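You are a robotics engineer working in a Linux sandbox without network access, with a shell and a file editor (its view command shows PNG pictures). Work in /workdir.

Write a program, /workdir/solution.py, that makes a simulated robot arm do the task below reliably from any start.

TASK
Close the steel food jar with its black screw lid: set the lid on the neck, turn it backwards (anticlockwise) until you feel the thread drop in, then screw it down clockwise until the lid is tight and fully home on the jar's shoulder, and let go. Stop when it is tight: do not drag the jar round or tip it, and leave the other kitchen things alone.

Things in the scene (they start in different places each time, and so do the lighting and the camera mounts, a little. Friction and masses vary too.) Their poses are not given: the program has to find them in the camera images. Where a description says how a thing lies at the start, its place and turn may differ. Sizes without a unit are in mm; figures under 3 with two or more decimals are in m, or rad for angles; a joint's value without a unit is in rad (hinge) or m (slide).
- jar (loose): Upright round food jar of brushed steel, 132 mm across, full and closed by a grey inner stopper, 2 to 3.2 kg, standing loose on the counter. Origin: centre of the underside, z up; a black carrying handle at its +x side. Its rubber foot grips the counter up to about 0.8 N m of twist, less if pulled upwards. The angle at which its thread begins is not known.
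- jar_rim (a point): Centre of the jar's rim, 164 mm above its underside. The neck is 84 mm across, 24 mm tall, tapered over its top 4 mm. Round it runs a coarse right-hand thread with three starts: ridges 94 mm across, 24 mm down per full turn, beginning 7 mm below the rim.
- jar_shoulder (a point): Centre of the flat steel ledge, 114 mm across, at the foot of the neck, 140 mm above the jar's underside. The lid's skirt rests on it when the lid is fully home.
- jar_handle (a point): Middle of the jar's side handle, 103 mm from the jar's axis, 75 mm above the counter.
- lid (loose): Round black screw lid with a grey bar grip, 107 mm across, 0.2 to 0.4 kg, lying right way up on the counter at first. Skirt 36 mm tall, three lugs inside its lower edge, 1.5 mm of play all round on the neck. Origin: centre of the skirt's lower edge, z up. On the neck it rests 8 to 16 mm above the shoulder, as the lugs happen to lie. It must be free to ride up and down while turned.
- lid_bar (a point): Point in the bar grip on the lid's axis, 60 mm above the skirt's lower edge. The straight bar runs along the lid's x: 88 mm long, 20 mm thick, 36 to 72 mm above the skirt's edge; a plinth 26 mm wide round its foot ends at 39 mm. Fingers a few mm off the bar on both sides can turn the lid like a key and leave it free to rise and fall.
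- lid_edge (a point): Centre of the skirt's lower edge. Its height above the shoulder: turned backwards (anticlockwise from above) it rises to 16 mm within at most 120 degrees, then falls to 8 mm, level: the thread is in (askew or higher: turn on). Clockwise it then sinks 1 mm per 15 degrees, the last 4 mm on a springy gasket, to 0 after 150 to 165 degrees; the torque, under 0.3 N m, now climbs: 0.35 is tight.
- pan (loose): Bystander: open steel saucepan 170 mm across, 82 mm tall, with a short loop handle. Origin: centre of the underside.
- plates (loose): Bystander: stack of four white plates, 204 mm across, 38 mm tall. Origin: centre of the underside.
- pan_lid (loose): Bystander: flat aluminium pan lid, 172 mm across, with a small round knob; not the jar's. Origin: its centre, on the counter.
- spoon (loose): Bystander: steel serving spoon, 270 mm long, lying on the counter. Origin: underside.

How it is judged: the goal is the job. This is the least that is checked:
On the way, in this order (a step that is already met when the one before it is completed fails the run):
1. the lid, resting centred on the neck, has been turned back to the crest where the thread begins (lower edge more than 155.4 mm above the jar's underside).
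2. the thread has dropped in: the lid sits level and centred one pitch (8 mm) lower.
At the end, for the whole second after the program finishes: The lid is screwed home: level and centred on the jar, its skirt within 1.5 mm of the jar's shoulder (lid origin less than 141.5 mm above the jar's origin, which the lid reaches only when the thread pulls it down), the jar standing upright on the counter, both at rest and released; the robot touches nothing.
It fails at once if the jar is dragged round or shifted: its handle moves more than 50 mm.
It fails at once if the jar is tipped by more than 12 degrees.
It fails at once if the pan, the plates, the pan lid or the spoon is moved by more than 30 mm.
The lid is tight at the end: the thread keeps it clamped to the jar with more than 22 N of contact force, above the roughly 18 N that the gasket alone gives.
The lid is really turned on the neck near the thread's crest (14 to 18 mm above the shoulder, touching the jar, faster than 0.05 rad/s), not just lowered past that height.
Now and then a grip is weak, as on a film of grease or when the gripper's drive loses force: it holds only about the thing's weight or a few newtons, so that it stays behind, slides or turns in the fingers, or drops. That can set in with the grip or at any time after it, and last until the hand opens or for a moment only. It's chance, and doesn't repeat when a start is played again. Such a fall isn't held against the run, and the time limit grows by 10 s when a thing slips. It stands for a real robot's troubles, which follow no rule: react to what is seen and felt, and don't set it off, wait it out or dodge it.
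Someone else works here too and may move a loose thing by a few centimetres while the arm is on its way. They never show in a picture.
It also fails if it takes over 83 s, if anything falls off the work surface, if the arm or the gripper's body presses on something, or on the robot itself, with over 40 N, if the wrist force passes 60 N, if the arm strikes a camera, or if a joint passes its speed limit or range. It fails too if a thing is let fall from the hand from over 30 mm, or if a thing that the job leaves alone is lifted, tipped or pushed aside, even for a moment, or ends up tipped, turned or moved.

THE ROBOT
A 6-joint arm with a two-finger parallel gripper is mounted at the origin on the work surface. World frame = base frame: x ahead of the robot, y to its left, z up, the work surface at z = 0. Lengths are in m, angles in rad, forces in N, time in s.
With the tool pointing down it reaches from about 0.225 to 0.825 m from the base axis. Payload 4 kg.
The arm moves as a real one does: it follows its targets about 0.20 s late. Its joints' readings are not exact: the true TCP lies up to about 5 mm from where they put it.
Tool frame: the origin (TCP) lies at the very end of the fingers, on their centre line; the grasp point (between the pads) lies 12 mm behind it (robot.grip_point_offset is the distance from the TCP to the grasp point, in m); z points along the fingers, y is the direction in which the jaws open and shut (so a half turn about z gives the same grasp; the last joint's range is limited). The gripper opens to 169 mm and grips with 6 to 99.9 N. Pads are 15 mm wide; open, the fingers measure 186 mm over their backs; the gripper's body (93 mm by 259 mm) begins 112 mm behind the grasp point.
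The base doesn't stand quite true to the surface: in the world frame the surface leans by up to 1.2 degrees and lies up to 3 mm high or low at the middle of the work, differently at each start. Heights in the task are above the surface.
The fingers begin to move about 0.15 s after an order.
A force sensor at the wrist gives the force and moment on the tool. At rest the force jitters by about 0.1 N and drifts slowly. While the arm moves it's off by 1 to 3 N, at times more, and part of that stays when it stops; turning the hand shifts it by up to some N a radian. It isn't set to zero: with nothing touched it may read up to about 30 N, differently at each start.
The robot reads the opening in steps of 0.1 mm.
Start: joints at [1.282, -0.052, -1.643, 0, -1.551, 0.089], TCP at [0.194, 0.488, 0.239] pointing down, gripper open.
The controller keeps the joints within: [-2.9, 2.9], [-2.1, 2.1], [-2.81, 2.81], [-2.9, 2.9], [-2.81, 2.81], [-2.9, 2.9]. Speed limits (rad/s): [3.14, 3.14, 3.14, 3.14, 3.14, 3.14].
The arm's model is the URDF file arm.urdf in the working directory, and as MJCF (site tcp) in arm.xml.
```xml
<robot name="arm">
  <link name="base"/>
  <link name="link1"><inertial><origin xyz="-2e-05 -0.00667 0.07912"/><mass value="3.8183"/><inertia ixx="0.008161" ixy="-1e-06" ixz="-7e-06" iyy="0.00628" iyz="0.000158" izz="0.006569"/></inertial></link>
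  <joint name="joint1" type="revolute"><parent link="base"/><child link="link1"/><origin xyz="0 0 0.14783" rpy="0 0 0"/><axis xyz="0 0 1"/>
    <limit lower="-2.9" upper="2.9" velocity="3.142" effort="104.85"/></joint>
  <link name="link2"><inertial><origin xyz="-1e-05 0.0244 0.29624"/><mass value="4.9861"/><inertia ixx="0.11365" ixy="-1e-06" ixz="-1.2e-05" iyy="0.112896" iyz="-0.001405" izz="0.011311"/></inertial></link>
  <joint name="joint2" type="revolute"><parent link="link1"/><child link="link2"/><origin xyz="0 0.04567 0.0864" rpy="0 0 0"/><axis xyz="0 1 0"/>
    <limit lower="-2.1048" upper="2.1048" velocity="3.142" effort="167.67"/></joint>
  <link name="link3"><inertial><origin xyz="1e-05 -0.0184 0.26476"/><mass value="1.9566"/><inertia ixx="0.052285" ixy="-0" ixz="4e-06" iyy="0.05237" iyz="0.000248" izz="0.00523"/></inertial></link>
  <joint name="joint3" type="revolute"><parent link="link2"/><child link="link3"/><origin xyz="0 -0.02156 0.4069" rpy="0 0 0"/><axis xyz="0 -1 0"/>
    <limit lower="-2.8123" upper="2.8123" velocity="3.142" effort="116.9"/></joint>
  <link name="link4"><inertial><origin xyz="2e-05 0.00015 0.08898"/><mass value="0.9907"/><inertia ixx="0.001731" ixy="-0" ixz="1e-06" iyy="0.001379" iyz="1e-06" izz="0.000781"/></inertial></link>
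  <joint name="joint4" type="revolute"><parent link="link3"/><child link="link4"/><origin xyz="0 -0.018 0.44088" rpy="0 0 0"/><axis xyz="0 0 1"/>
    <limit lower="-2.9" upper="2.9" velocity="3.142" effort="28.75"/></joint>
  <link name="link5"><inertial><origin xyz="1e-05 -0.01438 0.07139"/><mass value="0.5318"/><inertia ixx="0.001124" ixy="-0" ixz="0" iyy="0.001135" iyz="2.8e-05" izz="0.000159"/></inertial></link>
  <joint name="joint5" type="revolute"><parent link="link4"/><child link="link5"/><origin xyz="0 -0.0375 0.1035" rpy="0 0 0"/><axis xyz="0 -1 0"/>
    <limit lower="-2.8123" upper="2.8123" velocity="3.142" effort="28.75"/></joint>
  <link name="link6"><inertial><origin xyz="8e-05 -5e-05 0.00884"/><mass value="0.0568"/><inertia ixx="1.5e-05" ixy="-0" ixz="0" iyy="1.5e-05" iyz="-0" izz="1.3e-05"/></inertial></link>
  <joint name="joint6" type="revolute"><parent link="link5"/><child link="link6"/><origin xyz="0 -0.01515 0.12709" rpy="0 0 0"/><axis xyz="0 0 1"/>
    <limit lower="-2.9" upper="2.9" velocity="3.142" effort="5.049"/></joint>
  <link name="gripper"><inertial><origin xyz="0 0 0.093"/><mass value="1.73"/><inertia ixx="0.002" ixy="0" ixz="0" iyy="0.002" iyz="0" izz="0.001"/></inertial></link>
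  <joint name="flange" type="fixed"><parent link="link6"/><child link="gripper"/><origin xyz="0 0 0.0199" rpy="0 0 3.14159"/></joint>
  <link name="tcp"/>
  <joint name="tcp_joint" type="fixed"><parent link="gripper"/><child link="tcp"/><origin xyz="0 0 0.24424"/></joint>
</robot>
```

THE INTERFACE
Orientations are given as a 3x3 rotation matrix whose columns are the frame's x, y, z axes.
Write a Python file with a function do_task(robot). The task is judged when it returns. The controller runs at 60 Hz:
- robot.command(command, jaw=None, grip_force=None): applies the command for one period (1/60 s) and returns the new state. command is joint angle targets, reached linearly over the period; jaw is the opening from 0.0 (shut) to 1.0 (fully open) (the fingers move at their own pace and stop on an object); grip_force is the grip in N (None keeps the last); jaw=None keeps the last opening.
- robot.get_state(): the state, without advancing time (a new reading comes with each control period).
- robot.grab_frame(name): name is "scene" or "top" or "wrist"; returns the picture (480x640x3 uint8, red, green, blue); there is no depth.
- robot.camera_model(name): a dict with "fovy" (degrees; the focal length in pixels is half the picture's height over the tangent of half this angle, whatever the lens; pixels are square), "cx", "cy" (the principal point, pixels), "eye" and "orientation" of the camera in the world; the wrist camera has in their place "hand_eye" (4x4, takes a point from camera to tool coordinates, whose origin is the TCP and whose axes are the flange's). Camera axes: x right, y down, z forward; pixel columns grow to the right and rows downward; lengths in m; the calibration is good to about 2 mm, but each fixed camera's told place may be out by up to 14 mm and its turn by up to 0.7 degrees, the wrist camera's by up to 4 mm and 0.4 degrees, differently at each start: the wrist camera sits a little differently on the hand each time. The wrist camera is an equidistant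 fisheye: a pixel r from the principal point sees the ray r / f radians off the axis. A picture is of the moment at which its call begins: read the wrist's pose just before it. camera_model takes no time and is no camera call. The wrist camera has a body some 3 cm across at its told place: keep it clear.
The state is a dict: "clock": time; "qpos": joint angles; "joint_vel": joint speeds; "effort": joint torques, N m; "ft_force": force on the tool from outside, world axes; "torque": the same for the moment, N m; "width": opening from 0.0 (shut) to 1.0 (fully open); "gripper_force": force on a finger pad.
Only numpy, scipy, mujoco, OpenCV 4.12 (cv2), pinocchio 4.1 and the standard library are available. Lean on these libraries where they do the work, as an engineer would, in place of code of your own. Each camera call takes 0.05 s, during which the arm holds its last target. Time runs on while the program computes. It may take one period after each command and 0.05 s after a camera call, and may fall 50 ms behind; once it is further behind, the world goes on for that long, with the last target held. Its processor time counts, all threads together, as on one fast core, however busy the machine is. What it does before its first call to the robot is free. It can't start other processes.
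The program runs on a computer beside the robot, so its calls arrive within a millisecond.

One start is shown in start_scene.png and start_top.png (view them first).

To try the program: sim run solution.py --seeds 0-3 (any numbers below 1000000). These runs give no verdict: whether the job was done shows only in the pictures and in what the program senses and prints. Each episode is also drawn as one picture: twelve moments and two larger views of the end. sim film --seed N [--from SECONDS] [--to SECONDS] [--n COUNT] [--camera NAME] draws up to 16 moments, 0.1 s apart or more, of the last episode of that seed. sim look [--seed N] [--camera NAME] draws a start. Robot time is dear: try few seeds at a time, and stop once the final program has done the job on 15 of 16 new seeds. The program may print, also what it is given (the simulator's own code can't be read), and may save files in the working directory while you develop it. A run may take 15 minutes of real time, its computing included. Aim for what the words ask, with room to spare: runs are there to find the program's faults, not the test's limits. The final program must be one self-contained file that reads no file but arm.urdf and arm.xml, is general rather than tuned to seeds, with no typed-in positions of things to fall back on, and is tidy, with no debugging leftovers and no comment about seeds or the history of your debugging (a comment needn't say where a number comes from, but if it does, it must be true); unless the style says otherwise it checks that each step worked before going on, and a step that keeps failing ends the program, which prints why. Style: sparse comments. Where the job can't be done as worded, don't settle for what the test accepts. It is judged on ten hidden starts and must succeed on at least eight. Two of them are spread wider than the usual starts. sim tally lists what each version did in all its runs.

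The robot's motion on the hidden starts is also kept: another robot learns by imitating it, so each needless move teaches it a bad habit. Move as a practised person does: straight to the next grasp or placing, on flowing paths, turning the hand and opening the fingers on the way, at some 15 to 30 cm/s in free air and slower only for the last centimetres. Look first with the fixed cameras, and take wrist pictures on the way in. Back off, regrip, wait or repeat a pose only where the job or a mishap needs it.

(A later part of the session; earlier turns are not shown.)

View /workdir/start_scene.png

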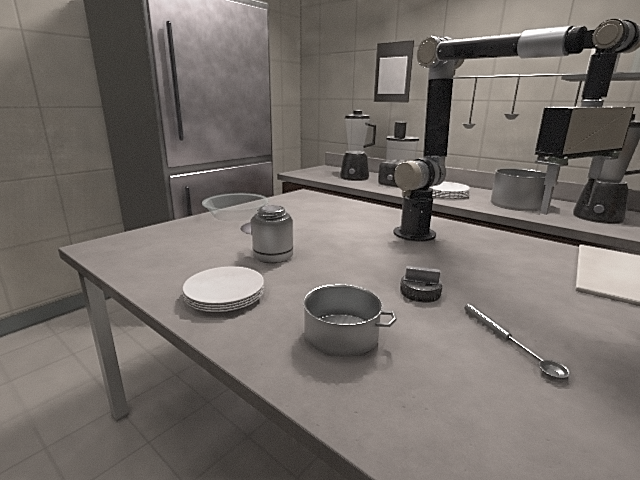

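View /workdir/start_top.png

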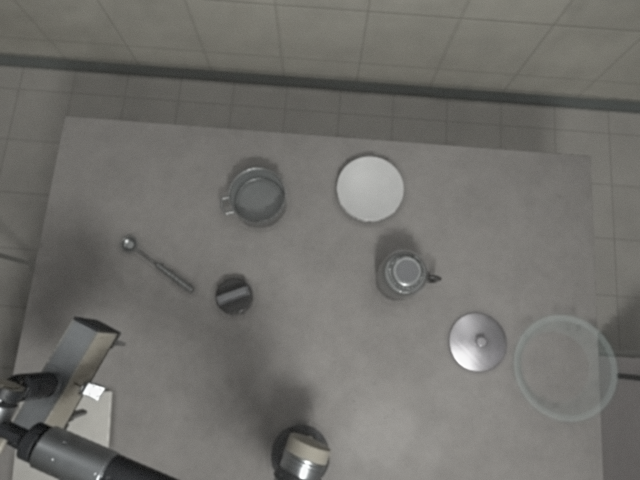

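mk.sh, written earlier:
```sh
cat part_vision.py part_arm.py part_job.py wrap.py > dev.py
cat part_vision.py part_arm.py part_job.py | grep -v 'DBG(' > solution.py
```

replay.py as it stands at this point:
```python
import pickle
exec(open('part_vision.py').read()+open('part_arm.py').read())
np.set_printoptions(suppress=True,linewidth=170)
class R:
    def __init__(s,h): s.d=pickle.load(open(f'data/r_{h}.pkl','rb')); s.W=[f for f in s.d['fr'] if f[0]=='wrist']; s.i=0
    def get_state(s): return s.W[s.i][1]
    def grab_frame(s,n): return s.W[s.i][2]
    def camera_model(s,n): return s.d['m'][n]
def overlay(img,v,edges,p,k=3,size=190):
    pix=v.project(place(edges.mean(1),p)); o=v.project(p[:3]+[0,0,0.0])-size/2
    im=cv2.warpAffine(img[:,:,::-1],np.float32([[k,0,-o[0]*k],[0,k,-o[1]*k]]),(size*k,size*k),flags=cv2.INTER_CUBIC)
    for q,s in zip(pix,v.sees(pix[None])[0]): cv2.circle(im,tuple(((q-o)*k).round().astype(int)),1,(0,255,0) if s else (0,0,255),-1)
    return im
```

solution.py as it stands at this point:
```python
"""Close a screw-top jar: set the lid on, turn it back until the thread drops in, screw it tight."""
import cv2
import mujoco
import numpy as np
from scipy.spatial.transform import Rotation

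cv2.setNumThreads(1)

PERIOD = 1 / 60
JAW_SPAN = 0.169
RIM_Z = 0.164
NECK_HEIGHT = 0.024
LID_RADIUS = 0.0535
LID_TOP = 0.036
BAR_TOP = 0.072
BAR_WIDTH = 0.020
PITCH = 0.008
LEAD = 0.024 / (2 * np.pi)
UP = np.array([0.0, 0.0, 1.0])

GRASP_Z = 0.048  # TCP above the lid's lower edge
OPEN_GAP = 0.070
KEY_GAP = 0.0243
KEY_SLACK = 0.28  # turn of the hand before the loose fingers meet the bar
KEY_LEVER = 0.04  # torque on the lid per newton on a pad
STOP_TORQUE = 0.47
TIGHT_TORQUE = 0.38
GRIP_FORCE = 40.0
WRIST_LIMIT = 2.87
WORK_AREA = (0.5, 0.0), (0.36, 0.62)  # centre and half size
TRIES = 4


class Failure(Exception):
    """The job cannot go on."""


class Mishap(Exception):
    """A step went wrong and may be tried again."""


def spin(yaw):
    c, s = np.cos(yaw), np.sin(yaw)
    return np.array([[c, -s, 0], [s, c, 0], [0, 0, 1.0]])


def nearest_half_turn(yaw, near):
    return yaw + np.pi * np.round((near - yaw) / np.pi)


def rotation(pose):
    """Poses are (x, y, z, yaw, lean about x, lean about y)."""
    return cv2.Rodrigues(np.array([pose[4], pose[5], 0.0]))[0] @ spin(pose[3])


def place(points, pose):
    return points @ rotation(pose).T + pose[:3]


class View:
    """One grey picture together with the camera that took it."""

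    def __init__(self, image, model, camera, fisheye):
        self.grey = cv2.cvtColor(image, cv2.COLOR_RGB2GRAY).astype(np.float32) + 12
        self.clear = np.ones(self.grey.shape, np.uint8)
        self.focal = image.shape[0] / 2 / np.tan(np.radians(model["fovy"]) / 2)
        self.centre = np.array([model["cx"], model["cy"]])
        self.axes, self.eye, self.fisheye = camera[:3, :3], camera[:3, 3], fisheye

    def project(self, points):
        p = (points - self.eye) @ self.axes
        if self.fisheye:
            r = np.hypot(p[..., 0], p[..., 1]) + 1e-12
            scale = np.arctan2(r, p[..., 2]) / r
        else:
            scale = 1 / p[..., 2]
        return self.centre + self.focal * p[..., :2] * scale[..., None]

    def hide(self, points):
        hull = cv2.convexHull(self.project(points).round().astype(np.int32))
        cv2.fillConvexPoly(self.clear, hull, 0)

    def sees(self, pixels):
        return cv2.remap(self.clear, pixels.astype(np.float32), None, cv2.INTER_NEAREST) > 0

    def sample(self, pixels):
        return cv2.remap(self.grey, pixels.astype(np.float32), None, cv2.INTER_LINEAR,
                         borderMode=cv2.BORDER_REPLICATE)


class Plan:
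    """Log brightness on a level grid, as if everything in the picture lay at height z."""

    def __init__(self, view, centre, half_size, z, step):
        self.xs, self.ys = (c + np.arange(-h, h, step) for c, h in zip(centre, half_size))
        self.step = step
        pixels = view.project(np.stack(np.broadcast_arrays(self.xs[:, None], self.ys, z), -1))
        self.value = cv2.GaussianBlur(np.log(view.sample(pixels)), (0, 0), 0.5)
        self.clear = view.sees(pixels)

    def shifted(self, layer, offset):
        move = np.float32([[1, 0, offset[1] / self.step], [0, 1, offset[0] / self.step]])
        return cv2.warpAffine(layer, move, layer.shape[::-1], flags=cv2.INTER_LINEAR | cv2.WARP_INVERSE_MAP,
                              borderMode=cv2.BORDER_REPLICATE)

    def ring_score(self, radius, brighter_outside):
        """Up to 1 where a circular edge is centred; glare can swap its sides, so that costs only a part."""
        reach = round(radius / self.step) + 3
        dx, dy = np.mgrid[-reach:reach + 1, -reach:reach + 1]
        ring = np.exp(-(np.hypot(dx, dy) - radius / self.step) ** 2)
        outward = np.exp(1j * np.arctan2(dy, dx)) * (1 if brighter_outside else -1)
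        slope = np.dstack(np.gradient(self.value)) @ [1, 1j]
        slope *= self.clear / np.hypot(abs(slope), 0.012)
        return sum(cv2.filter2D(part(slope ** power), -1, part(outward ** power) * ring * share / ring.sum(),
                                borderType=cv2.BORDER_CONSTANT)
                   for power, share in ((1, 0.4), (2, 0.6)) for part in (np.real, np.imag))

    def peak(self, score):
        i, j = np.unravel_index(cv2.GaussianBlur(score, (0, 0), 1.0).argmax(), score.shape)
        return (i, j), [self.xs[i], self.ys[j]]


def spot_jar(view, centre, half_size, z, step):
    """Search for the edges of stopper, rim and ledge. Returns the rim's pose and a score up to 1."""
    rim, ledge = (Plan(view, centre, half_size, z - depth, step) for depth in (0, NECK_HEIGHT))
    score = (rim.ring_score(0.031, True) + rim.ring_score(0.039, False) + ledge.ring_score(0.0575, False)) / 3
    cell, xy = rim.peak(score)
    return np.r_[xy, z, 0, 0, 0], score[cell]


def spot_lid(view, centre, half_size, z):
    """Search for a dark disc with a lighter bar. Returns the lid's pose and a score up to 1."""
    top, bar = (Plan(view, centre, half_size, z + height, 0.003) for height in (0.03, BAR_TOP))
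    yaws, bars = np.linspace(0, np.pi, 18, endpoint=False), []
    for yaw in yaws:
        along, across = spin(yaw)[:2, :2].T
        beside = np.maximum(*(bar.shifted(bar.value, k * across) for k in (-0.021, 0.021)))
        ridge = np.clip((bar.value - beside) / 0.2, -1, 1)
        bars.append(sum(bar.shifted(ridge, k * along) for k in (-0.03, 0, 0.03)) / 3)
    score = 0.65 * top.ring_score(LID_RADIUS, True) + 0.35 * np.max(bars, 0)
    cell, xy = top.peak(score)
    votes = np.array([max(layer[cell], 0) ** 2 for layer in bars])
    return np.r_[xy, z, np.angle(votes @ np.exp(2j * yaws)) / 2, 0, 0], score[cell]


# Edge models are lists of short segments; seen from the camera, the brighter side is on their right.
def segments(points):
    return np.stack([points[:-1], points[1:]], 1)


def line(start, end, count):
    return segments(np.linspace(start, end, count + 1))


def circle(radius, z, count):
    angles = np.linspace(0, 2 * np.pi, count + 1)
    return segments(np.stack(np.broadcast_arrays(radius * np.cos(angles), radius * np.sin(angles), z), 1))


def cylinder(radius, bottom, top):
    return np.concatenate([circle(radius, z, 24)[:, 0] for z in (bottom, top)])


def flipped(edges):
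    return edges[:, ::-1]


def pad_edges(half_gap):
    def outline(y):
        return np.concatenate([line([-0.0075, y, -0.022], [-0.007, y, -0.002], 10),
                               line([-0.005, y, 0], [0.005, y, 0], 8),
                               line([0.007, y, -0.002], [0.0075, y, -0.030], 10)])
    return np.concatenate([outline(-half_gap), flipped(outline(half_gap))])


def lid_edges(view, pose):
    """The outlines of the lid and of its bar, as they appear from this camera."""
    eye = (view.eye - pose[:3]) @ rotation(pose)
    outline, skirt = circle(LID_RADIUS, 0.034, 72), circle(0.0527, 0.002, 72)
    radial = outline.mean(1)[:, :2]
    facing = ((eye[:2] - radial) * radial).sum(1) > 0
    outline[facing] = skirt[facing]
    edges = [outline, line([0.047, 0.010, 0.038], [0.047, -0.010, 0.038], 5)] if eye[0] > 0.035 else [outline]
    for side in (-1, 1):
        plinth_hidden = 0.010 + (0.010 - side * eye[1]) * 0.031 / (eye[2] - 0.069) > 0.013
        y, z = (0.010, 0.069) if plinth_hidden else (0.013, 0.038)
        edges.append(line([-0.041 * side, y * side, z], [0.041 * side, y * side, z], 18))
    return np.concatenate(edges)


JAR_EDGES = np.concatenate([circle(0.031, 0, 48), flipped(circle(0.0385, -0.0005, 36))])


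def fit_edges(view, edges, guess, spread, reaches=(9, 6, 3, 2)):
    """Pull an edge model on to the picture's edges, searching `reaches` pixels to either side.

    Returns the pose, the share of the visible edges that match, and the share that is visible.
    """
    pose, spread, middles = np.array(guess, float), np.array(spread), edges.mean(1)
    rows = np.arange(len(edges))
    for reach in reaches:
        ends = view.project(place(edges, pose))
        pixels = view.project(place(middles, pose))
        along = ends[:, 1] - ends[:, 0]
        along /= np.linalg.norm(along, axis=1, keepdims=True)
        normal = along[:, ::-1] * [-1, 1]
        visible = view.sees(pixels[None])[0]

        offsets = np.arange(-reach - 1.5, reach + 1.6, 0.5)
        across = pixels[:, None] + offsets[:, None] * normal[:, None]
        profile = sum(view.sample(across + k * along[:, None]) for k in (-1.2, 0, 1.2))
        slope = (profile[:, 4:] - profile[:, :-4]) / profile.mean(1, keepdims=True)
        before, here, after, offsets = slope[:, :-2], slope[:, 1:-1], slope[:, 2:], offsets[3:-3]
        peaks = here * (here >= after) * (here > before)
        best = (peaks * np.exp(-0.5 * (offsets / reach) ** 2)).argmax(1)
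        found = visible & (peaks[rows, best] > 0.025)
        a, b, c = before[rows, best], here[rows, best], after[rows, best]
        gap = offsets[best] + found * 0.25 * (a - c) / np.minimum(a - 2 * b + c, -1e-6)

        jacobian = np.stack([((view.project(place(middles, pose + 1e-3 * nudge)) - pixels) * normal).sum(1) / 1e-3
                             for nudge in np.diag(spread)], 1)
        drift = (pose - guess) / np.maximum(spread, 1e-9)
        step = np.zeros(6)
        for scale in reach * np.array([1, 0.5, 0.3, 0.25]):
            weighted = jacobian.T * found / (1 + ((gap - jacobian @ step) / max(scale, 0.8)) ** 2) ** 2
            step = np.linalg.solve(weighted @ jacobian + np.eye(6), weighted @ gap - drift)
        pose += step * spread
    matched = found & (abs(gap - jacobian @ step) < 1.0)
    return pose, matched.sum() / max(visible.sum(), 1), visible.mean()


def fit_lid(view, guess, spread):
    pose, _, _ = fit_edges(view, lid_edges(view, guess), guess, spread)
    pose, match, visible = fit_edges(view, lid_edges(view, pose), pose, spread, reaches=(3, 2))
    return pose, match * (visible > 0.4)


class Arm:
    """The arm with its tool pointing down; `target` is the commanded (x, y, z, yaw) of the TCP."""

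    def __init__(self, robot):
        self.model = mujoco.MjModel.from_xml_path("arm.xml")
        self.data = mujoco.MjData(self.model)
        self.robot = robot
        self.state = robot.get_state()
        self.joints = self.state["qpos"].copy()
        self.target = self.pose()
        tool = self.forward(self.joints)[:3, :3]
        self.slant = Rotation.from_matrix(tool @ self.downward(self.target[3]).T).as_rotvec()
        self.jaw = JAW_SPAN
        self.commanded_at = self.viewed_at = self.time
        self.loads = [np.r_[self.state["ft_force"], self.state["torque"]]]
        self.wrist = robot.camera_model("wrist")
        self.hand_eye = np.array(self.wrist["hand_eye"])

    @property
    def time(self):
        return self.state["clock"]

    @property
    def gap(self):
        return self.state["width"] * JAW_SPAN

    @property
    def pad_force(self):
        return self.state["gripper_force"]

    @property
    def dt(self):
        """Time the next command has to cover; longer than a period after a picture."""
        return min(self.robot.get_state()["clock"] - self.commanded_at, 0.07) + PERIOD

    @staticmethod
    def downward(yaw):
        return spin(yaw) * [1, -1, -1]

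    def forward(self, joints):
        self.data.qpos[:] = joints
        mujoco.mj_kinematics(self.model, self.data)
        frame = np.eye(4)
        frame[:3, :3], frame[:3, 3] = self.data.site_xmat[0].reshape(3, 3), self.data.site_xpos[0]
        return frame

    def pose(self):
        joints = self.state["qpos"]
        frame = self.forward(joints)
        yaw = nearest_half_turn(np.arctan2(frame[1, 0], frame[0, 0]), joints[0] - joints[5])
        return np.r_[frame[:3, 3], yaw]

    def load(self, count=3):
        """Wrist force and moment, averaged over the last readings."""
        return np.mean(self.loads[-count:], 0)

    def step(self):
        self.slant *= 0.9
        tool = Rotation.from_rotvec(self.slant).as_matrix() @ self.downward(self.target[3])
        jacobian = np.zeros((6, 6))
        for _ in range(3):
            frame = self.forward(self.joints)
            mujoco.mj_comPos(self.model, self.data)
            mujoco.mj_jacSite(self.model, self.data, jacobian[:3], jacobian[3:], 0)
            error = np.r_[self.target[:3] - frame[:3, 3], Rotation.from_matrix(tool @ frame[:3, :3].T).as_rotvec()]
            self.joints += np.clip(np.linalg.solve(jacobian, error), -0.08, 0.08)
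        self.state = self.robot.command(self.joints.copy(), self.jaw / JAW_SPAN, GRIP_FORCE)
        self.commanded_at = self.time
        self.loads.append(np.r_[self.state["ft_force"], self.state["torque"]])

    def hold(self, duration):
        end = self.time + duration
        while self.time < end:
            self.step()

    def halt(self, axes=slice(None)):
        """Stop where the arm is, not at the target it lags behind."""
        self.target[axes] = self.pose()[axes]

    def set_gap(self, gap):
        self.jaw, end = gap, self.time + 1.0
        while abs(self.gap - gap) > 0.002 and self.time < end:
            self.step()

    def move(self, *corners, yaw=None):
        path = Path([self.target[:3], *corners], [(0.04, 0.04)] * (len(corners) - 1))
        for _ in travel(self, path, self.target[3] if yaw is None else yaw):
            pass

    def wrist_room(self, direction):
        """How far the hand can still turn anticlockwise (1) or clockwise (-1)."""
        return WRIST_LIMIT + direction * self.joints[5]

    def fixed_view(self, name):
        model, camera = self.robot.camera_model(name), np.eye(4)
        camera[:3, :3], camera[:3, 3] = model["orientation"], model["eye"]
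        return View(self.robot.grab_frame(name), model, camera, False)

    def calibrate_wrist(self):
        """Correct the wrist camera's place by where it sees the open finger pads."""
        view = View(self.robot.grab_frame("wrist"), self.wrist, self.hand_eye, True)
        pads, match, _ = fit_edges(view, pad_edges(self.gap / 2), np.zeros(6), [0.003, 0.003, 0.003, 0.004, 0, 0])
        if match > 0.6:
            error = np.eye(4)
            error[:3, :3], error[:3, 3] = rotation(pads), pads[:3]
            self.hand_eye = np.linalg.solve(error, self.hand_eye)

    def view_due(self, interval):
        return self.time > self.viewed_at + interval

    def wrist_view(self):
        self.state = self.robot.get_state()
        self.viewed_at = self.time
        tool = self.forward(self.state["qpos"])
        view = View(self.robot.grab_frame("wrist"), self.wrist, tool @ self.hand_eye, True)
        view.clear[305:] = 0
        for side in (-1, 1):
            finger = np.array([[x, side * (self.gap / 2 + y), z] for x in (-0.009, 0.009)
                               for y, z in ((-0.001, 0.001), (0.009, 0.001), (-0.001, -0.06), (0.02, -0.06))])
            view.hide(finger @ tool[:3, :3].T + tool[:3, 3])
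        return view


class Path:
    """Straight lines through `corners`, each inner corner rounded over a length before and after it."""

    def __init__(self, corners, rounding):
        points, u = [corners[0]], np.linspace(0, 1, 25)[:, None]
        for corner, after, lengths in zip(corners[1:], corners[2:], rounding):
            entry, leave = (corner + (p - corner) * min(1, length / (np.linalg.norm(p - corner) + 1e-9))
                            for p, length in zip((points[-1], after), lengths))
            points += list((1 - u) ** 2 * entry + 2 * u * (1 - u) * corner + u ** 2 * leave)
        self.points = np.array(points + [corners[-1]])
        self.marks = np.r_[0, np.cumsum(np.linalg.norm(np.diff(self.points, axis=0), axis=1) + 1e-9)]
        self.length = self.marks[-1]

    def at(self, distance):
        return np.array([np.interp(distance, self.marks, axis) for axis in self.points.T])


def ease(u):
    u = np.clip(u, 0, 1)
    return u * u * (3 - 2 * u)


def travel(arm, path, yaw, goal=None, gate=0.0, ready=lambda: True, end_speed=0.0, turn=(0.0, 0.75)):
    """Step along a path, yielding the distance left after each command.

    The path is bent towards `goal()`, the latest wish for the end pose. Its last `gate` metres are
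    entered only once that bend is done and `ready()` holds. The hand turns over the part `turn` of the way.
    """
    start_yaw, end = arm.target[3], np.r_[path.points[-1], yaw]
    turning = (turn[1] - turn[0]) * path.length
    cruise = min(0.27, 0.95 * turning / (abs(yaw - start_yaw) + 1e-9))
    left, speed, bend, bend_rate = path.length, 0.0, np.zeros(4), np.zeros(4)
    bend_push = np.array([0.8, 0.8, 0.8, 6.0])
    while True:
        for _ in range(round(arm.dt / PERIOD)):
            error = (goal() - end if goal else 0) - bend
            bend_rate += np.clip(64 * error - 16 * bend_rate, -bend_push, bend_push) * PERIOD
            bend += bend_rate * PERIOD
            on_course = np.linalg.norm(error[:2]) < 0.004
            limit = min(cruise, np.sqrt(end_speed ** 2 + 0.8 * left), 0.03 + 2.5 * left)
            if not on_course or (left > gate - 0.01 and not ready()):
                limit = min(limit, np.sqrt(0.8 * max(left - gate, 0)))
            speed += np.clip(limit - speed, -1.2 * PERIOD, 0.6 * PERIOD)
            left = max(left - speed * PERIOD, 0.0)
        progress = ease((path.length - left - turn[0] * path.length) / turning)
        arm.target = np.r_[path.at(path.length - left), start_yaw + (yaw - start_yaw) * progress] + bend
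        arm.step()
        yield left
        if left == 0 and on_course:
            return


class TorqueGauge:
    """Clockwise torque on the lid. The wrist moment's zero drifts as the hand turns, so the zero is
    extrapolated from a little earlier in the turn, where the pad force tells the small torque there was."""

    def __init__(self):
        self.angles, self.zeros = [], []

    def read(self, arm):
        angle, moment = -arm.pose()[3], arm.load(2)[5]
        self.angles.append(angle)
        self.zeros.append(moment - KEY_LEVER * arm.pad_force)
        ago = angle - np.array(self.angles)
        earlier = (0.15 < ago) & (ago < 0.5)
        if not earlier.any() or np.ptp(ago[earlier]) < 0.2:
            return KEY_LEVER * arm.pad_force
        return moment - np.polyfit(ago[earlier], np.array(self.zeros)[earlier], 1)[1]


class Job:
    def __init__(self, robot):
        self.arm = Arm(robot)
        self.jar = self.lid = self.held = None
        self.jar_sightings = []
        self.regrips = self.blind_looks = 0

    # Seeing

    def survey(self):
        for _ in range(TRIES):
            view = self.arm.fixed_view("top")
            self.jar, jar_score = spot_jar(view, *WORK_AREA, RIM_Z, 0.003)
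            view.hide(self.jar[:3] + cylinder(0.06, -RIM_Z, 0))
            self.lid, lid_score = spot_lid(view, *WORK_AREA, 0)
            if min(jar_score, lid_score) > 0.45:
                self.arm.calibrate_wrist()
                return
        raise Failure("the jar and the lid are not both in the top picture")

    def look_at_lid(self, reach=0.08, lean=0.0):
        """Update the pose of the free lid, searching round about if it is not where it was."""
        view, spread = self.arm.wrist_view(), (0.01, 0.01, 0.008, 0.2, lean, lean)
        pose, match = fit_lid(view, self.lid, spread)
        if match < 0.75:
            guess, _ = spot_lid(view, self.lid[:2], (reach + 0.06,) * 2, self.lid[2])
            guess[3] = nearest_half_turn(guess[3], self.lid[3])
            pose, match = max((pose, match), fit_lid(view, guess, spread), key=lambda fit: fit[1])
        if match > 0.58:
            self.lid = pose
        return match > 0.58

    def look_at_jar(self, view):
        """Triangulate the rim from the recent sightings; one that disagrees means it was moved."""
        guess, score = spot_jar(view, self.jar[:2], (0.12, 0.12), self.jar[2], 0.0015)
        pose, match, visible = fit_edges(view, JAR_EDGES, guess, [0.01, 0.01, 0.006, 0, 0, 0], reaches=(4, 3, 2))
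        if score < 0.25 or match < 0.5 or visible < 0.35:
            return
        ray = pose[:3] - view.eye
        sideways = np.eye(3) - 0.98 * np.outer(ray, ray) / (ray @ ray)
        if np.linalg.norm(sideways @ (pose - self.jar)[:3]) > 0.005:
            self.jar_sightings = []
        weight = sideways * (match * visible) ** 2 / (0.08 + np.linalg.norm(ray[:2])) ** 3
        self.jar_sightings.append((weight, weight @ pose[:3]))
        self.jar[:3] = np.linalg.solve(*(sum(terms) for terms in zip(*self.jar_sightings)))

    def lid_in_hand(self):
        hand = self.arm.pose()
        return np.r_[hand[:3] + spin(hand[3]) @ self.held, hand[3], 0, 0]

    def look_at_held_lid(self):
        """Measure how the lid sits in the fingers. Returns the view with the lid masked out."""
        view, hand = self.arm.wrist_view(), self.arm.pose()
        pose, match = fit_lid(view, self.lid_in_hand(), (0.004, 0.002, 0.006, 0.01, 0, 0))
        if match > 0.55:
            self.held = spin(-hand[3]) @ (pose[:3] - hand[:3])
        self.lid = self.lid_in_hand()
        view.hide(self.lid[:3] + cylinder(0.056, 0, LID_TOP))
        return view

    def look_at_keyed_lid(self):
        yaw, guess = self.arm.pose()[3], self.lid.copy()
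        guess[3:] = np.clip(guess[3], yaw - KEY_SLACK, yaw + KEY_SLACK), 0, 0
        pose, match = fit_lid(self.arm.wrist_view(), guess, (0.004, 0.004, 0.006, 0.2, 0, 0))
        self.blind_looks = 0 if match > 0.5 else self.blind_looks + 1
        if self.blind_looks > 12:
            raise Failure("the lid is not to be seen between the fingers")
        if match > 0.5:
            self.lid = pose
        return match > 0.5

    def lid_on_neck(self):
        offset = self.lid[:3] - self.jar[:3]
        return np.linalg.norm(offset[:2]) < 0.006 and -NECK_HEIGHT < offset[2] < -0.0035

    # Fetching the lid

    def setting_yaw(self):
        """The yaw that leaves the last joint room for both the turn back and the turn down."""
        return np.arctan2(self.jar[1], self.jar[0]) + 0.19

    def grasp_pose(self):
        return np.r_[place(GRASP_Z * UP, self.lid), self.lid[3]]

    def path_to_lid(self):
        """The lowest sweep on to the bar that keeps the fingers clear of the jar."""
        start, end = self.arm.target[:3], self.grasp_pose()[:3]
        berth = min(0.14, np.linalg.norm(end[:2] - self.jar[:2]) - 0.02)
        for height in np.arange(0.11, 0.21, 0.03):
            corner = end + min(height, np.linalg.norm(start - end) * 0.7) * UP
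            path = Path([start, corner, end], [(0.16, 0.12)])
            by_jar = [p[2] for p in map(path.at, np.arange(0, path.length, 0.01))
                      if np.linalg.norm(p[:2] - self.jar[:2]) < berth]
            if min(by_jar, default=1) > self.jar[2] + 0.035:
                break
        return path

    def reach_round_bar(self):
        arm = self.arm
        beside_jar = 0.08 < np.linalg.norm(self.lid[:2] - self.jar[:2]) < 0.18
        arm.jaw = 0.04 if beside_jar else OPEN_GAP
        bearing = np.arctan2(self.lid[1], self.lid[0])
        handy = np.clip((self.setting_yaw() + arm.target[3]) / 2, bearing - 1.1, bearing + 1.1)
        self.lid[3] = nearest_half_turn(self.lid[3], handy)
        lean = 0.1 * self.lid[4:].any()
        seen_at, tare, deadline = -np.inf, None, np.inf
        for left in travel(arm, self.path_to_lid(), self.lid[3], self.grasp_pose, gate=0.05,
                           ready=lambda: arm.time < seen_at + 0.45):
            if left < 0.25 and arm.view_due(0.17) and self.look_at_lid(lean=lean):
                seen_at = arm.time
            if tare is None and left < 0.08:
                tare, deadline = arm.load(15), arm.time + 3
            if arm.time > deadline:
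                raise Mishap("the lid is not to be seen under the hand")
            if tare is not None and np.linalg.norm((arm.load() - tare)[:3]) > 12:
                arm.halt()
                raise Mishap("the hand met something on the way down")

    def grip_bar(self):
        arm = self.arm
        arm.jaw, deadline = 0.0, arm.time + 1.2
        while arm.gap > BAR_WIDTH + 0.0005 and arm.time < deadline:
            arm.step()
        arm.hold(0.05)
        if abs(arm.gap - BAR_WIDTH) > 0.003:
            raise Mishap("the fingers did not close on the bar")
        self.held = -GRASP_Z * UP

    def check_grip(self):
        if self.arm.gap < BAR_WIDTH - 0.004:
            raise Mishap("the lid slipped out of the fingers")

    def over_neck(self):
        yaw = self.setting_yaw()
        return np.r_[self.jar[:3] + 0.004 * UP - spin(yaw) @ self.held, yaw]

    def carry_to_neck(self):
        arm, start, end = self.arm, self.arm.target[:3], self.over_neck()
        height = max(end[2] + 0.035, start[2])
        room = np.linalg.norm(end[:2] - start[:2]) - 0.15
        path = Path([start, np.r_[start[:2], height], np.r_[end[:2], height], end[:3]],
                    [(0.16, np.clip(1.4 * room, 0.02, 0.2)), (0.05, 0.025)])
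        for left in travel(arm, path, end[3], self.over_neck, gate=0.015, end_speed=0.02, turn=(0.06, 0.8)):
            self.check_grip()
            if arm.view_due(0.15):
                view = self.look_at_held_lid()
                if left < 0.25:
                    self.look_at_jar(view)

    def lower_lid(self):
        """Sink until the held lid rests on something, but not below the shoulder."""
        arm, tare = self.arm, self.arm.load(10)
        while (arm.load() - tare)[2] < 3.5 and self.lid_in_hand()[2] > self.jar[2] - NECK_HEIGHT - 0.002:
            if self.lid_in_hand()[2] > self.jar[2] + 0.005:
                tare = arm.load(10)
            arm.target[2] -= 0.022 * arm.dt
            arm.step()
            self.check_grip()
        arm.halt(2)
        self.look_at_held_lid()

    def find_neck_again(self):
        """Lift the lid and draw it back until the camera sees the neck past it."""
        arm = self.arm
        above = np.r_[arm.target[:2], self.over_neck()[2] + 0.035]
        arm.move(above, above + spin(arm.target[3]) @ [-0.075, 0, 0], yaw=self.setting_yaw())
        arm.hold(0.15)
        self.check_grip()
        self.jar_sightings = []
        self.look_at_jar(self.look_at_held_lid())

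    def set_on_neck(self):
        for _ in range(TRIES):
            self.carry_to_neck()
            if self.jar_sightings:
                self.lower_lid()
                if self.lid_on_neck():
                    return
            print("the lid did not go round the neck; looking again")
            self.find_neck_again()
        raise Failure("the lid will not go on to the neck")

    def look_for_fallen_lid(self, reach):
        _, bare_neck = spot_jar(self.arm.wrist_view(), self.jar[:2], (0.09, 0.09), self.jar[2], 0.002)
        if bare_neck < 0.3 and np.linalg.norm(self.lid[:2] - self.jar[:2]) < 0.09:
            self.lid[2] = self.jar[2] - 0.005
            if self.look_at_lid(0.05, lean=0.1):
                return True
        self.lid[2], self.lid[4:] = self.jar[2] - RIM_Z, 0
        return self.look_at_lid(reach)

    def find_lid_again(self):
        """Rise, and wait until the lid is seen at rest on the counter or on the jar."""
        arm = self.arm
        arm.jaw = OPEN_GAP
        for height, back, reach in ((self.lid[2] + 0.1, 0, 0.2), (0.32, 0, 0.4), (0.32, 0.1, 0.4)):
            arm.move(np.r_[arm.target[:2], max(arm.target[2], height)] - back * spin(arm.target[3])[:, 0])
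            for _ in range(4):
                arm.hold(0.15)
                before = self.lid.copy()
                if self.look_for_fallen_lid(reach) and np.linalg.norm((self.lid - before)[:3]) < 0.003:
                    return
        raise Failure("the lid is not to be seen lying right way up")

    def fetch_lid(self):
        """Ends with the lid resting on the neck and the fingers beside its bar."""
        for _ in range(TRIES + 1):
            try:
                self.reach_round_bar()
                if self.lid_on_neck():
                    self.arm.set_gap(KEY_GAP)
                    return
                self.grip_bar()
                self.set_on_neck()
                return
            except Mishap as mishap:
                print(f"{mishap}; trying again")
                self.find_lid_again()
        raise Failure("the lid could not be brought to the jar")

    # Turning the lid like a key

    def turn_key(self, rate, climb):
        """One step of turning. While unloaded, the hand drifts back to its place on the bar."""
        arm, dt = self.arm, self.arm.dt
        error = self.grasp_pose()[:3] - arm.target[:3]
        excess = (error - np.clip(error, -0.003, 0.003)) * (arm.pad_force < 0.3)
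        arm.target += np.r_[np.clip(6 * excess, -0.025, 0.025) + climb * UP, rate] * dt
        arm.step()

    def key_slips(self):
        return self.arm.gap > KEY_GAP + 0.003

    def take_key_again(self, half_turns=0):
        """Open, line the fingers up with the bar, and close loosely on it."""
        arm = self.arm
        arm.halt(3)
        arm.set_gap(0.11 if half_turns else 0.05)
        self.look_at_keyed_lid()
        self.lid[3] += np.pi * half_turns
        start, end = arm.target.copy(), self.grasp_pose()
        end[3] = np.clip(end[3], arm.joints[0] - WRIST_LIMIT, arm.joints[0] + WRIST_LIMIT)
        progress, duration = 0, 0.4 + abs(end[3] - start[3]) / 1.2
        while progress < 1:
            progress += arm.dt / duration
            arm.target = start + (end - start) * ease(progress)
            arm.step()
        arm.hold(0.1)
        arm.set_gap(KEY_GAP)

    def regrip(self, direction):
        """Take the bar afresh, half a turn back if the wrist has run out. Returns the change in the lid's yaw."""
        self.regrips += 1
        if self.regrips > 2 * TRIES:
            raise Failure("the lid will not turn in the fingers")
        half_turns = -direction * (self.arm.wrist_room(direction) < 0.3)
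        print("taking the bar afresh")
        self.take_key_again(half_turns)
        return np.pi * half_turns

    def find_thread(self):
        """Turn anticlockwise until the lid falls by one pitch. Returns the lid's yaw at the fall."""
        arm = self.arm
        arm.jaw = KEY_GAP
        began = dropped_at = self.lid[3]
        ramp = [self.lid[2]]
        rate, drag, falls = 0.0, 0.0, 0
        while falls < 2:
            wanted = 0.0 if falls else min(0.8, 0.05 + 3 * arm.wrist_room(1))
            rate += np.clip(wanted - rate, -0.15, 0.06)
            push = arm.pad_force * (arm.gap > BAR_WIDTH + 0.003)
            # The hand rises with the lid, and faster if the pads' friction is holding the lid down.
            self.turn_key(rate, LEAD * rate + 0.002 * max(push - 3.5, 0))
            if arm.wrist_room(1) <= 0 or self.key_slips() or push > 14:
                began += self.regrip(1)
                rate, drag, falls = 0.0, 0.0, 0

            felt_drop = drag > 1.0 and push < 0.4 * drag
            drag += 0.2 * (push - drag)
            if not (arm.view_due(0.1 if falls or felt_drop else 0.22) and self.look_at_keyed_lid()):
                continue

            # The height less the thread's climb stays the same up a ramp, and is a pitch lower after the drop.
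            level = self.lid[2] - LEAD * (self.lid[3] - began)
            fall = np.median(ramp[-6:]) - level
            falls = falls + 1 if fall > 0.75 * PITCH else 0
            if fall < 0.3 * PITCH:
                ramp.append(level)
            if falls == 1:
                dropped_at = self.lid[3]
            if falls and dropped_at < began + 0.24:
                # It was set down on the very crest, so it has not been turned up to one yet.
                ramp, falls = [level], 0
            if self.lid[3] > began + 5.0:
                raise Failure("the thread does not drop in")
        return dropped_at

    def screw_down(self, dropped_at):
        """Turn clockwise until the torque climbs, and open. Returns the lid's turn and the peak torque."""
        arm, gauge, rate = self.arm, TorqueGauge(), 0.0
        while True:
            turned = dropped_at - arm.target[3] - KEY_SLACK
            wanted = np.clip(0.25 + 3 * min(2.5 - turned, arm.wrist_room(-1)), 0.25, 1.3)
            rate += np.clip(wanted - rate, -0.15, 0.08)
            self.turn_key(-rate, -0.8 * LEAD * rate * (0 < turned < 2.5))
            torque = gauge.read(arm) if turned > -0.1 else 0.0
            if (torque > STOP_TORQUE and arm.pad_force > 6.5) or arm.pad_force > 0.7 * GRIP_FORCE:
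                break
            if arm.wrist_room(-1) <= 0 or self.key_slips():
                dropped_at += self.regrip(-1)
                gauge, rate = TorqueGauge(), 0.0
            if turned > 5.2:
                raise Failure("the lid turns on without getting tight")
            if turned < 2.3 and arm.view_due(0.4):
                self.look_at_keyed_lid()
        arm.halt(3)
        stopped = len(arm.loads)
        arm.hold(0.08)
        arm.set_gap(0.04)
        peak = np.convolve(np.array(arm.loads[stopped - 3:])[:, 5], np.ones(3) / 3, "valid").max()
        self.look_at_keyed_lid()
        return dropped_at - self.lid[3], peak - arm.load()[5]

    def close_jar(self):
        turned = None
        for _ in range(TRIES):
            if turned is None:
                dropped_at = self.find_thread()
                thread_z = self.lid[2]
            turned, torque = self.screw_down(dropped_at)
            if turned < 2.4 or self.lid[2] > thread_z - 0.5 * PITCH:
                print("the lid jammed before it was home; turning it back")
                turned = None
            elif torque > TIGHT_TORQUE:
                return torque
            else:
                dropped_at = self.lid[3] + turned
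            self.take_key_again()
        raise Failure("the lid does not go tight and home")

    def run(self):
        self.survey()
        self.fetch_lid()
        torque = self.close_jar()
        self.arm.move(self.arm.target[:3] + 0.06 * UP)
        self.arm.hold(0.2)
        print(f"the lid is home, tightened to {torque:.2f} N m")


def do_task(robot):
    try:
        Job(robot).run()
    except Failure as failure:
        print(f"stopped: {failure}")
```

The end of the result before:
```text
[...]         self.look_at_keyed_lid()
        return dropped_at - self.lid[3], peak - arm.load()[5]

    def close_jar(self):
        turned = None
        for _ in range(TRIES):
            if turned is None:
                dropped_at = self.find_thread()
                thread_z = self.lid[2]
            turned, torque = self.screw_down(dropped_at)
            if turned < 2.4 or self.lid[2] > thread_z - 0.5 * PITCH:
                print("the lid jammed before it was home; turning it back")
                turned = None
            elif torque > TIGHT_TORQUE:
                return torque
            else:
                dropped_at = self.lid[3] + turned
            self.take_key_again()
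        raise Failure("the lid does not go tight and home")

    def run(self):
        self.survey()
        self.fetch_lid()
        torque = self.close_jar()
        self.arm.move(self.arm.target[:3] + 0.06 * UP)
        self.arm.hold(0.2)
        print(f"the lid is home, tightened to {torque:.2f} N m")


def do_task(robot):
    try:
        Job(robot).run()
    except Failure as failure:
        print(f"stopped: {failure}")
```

```bash
cd /workdir; python - <<'E'
s=open('part_job.py').read()
def rep(a,b):
    global s
    assert a in s,a
    s=s.replace(a,b)
rep('''.max()
        self.look_at_keyed_lid()
''','''.max()
        if not self.look_at_keyed_lid():
            self.lid[3] = arm.pose()[3] + KEY_SLACK
''')
open('part_job.py','w').write(s)
s=open('part_arm.py').read()
rep("view.clear[305:] = 0\n","view.clear[305:] = 0  # the gripper's body\n")
open('part_arm.py','w').write(s)
E
sh mk.sh; grep -c DBG solution.py; sim run solution.py --seeds 100-115 | grep -v printed: | sed 's/peaks (.*limit): //'
```

```text
0
seed 100: ran (18.8 s, 0.1 s of it while the program computed)
  {'wrist_N': 13.11, 'joint_speed': 0.43}
    the lid is home, tightened to 0.44 N m
seed 101: ran (18.24 s, 0.11 s of it while the program computed)
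  {'wrist_N': 11.3, 'joint_speed': 0.43}
    the lid is home, tightened to 0.52 N m
seed 102: ran (16.88 s, 0.12 s of it while the program computed)
  {'wrist_N': 8.41, 'joint_speed': 0.43}; upsets: ['lid was moved 26 mm at 2.7 s']
    the lid is home, tightened to 0.54 N m
seed 103: ran (17.03 s, 0.12 s of it while the program computed)
  {'wrist_N': 12.89, 'joint_speed': 0.43}; upsets: ['lid was moved 18 mm at 1.4 s']
    the lid is home, tightened to 0.52 N m
seed 104: ran (17.9 s, 0.08 s of it while the program computed)
  {'wrist_N': 12.63, 'joint_speed': 0.62}
    the lid is home, tightened to 0.49 N m
seed 105: ran (18.1 s, 0.1 s of it while the program computed)
  {'wrist_N': 14.49, 'joint_speed': 0.43}; upsets: ['lid was moved 29 mm at 2.8 s']
    the lid is home, tightened to 0.53 N m
seed 106: ran (15.27 s, 0.12 s of it while the program computed)
  {'wrist_N': 5.92, 'joint_speed': 0.43}
    the lid is home, tightened to 0.51 N m
seed 107: ran (19.51 s, 0.09 s of it while the program computed)
  {'wrist_N': 13.59, 'joint_speed': 0.43}
    the lid is home, tightened to 0.51 N m
seed 108: ran (18.7 s, 0.08 s of it while the program computed)
  {'wrist_N': 5.58, 'joint_speed': 0.43}; upsets: ['lid was moved 27 mm at 3.1 s']
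    the lid is home, tightened to 0.53 N m
seed 109: ran (16.0 s, 0.1 s of it while the program computed)
  {'wrist_N': 10.73, 'joint_speed': 0.43}
    the lid is home, tightened to 0.48 N m
seed 110: ran (16.48 s, 0.08 s of it while the program computed)
  {'wrist_N': 12.5, 'joint_speed': 0.43}
    the lid is home, tightened to 0.56 N m
seed 111: ran (19.17 s, 0.09 s of it while the program computed)
  {'wrist_N': 13.53, 'joint_speed': 0.43}
    the lid is home, tightened to 0.50 N m
seed 112: ran (16.89 s, 0.09 s of it while the program computed)
  {'wrist_N': 6.03, 'joint_speed': 0.43}
    the lid is home, tightened to 0.45 N m
seed 113: ran (18.71 s, 0.11 s of it while the program computed)
  {'wrist_N': 13.49, 'joint_speed': 0.43}
    the lid is home, tightened to 0.47 N m
seed 114: ran (18.28 s, 0.08 s of it while the program computed)
  {'wrist_N': 12.48, 'joint_speed': 0.43}
    the lid is home, tightened to 0.51 N m
seed 115: ran (17.43 s, 0.08 s of it while the program computed)
  {'wrist_N': 13.94, 'joint_speed': 0.43}
    the lid is home, tightened to 0.50 N m
seed 100 drawn, picture: /workdir/pics/film_70_100.png
seed 101 drawn, picture: /workdir/pics/film_70_101.png
seed 102 drawn, picture: /workdir/pics/film_70_102.png
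seed 103 drawn, picture: /workdir/pics/film_70_103.png
seed 104 drawn, picture: /workdir/pics/film_70_104.png
seed 105 drawn, picture: /workdir/pics/film_70_105.png
seed 106 drawn, picture: /workdir/pics/film_70_106.png
seed 107 drawn, picture: /workdir/pics/film_70_107.png
seed 108 drawn, picture: /workdir/pics/film_70_108.png
seed 109 drawn, picture: /workdir/pics/film_70_109.png
seed 110 drawn, picture: /workdir/pics/film_70_110.png
seed 111 drawn, picture: /workdir/pics/film_70_111.png
seed 112 drawn, picture: /workdir/pics/film_70_112.png
seed 113 drawn, picture: /workdir/pics/film_70_113.png
seed 114 drawn, picture: /workdir/pics/film_70_114.png
seed 115 drawn, picture: /workdir/pics/film_70_115.png
16 run
```

```bash
cd /workdir; python -c "
import cv2,numpy as np
T=[]
for s in range(100,116):
    m=cv2.imread(f'pics/film_70_{s}.png'); f=lambda a:cv2.resize(a,None,fx=1.6,fy=1.6,interpolation=cv2.INTER_CUBIC)
    a=f(m[70:180,70:240]); b=f(m[520:630,970:1140]); T.append(np.hstack([np.vstack([a,b]),m[675:1027,170:430]]))
cv2.imwrite('m.png',np.vstack([np.hstack(T[i:i+4]) for i in range(0,16,4)]))"; sim tally solution.py; sim film --seed 107 --from 14 --to 19.4 --n 12 --camera wrist
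```

View /workdir/m.png

```text
versions 1-8: 43 runs
version 9, inj_yaw_30_4.py: 1 runs, on seeds 4; peak wrist force 13 N, highest fall 0 mm, largest shift of a thing to be left alone 0 mm
version 10, inj_weak_0_5.py: 1 runs, on seeds 5; peak wrist force 12 N, highest fall 0 mm, largest shift of a thing to be left alone 0 mm
version 11, inj_jar_0.02_10.py: 1 runs, on seeds 10; peak wrist force 15 N, highest fall 0 mm, largest shift of a thing to be left alone 0 mm
version 12, inj_drop_0.25_7.py: 1 runs, on seeds 7; peak wrist force 13 N, highest fall 156 mm, largest shift of a thing to be left alone 0 mm
version 13, inj_drop_0.07_10.py: 1 runs, on seeds 10; peak wrist force 5 N, highest fall 59 mm, largest shift of a thing to be left alone 0 mm
version 14, inj_drop_0.012_11.py: 1 runs, on seeds 11; peak wrist force 24 N, highest fall 19 mm, largest shift of a thing to be left alone 0 mm
version 15, inj_drop_0.025_11.py: 1 runs, on seeds 11; peak wrist force 17 N, highest fall 18 mm, largest shift of a thing to be left alone 3 mm
version 16, inj_drop_0.04_10.py: 1 runs, on seeds 10; peak wrist force 14 N, highest fall 25 mm, largest shift of a thing to be left alone 7 mm
version 17, inj_drop_0.055_9.py: 1 runs, on seeds 9; peak wrist force 14 N, highest fall 22 mm, largest shift of a thing to be left alone 0 mm
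version 18, inj_yaw_16_4.py: 1 runs, on seeds 4; peak wrist force 13 N, highest fall 1 mm, largest shift of a thing to be left alone 0 mm
version 19, inj_yaw_22_11.py: 1 runs, on seeds 11; peak wrist force 6 N, highest fall 1 mm, largest shift of a thing to be left alone 0 mm
version 20, solution.py as it stands: 16 runs, on seeds 100-115; peak wrist force 14 N, highest fall 3 mm, largest shift of a thing to be left alone 0 mm
picture: /workdir/pics/part_2_107.png
```

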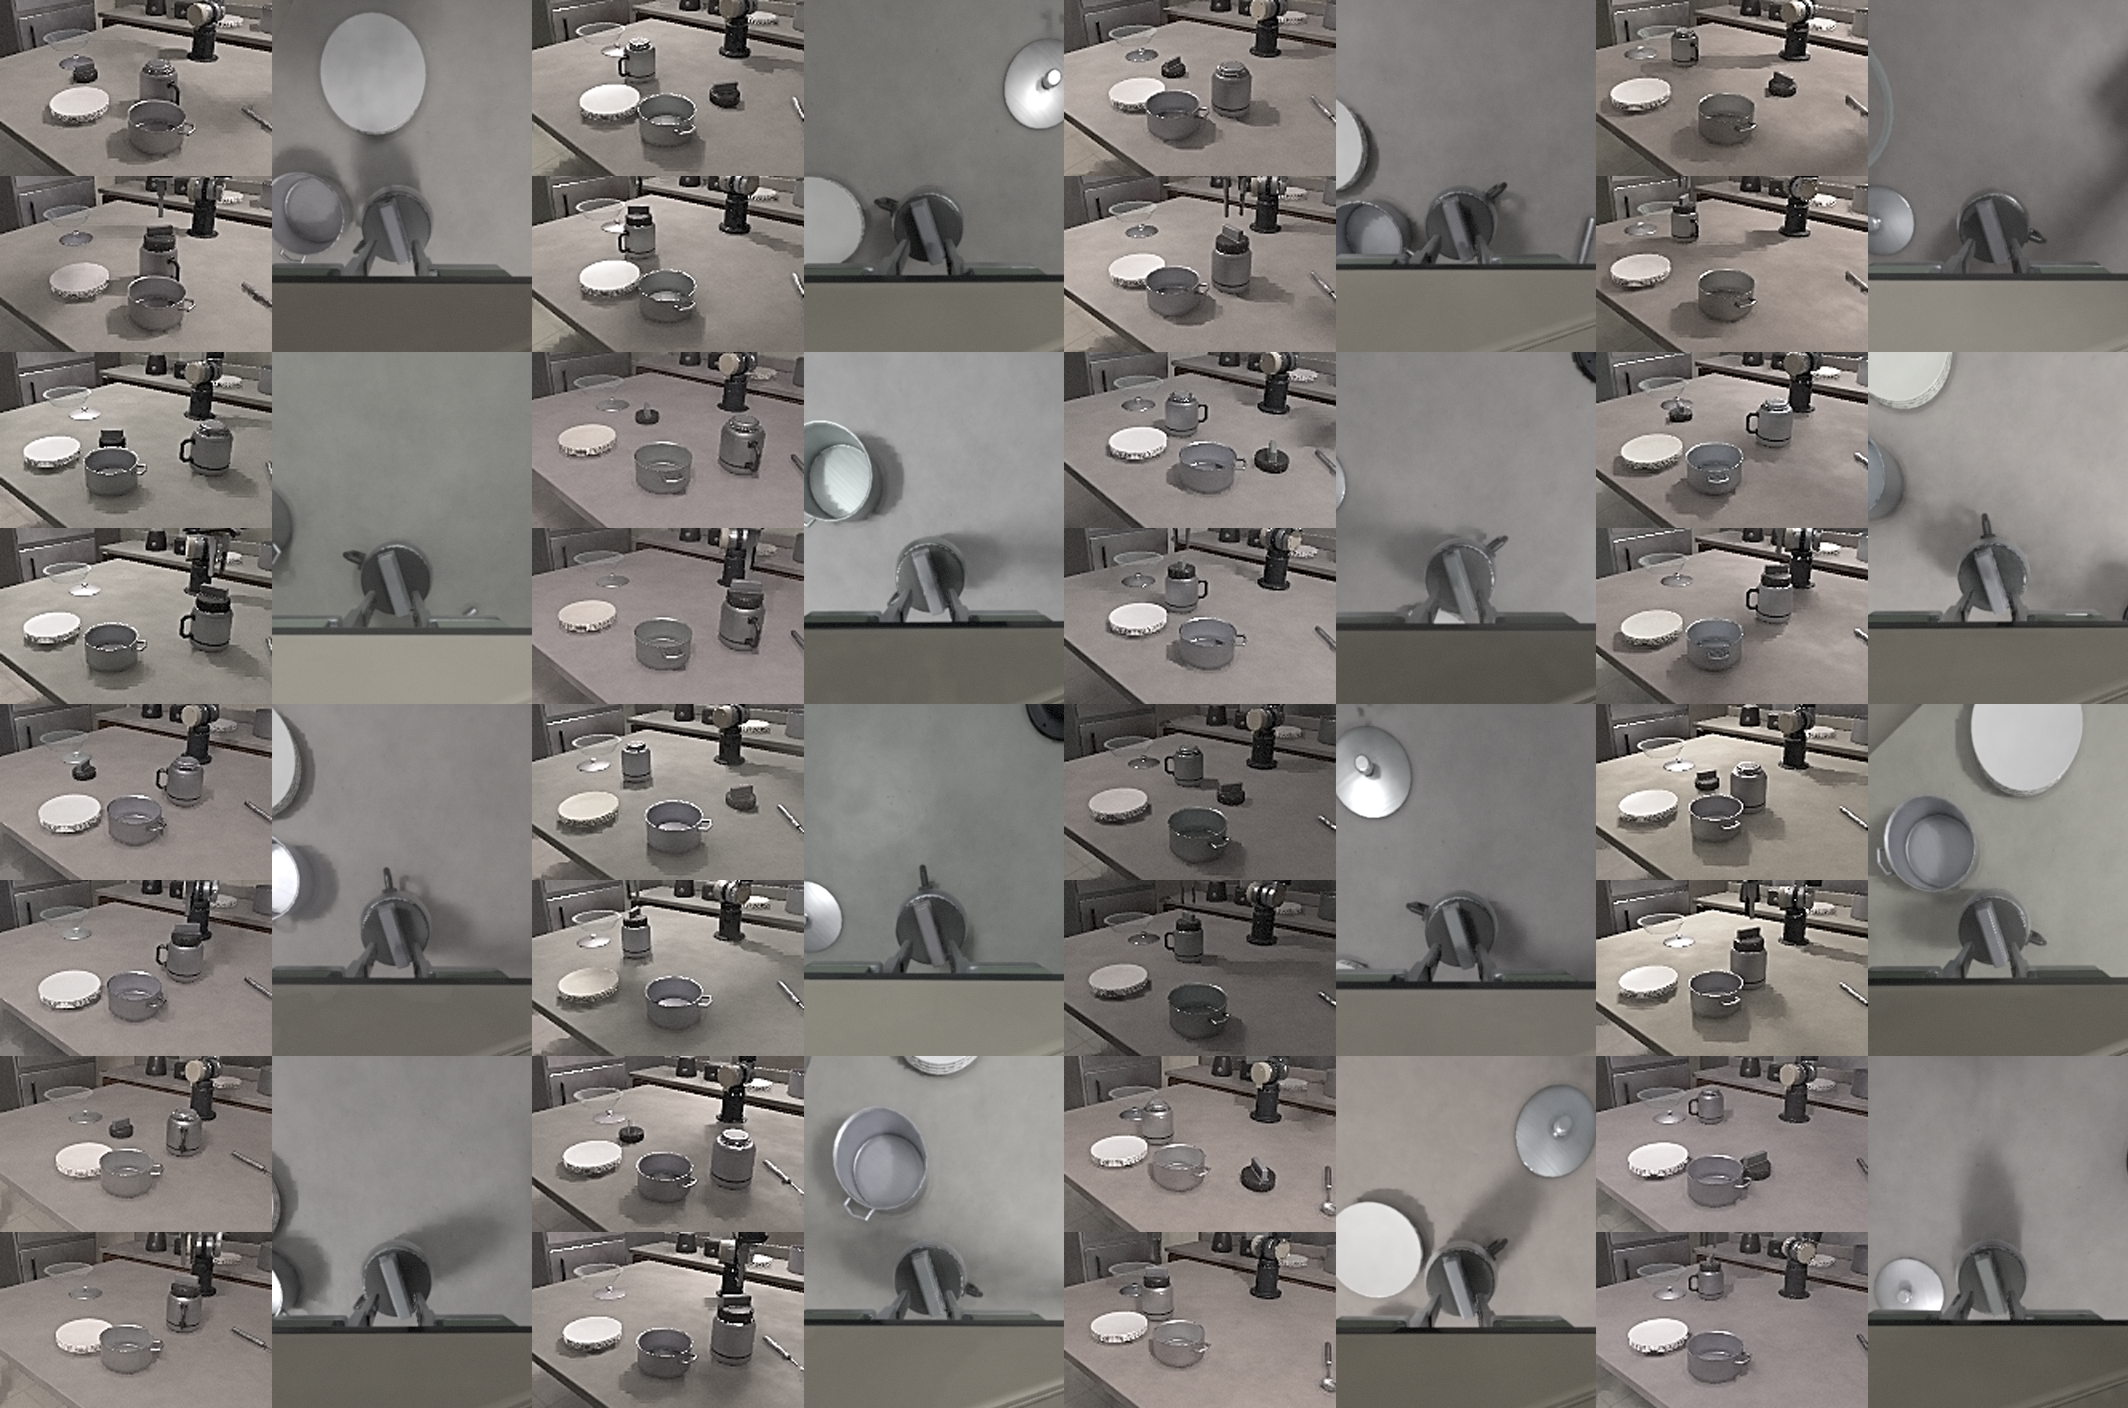

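```bash
cd /workdir; mkdir -p /tmp/scratch; for f in *; do case $f in solution.py|arm.urdf|arm.xml|start_*.png|pics) ;; *) mv $f /tmp/scratch/;; esac; done; ls; sim tally solution.py | tail -1
```

```text
arm.urdf
arm.xml
pics
solution.py
start_scene.png
start_top.png
version 20, solution.py as it stands: 16 runs, on seeds 100-115; peak wrist force 14 N, highest fall 3 mm, largest shift of a thing to be left alone 0 mm
```

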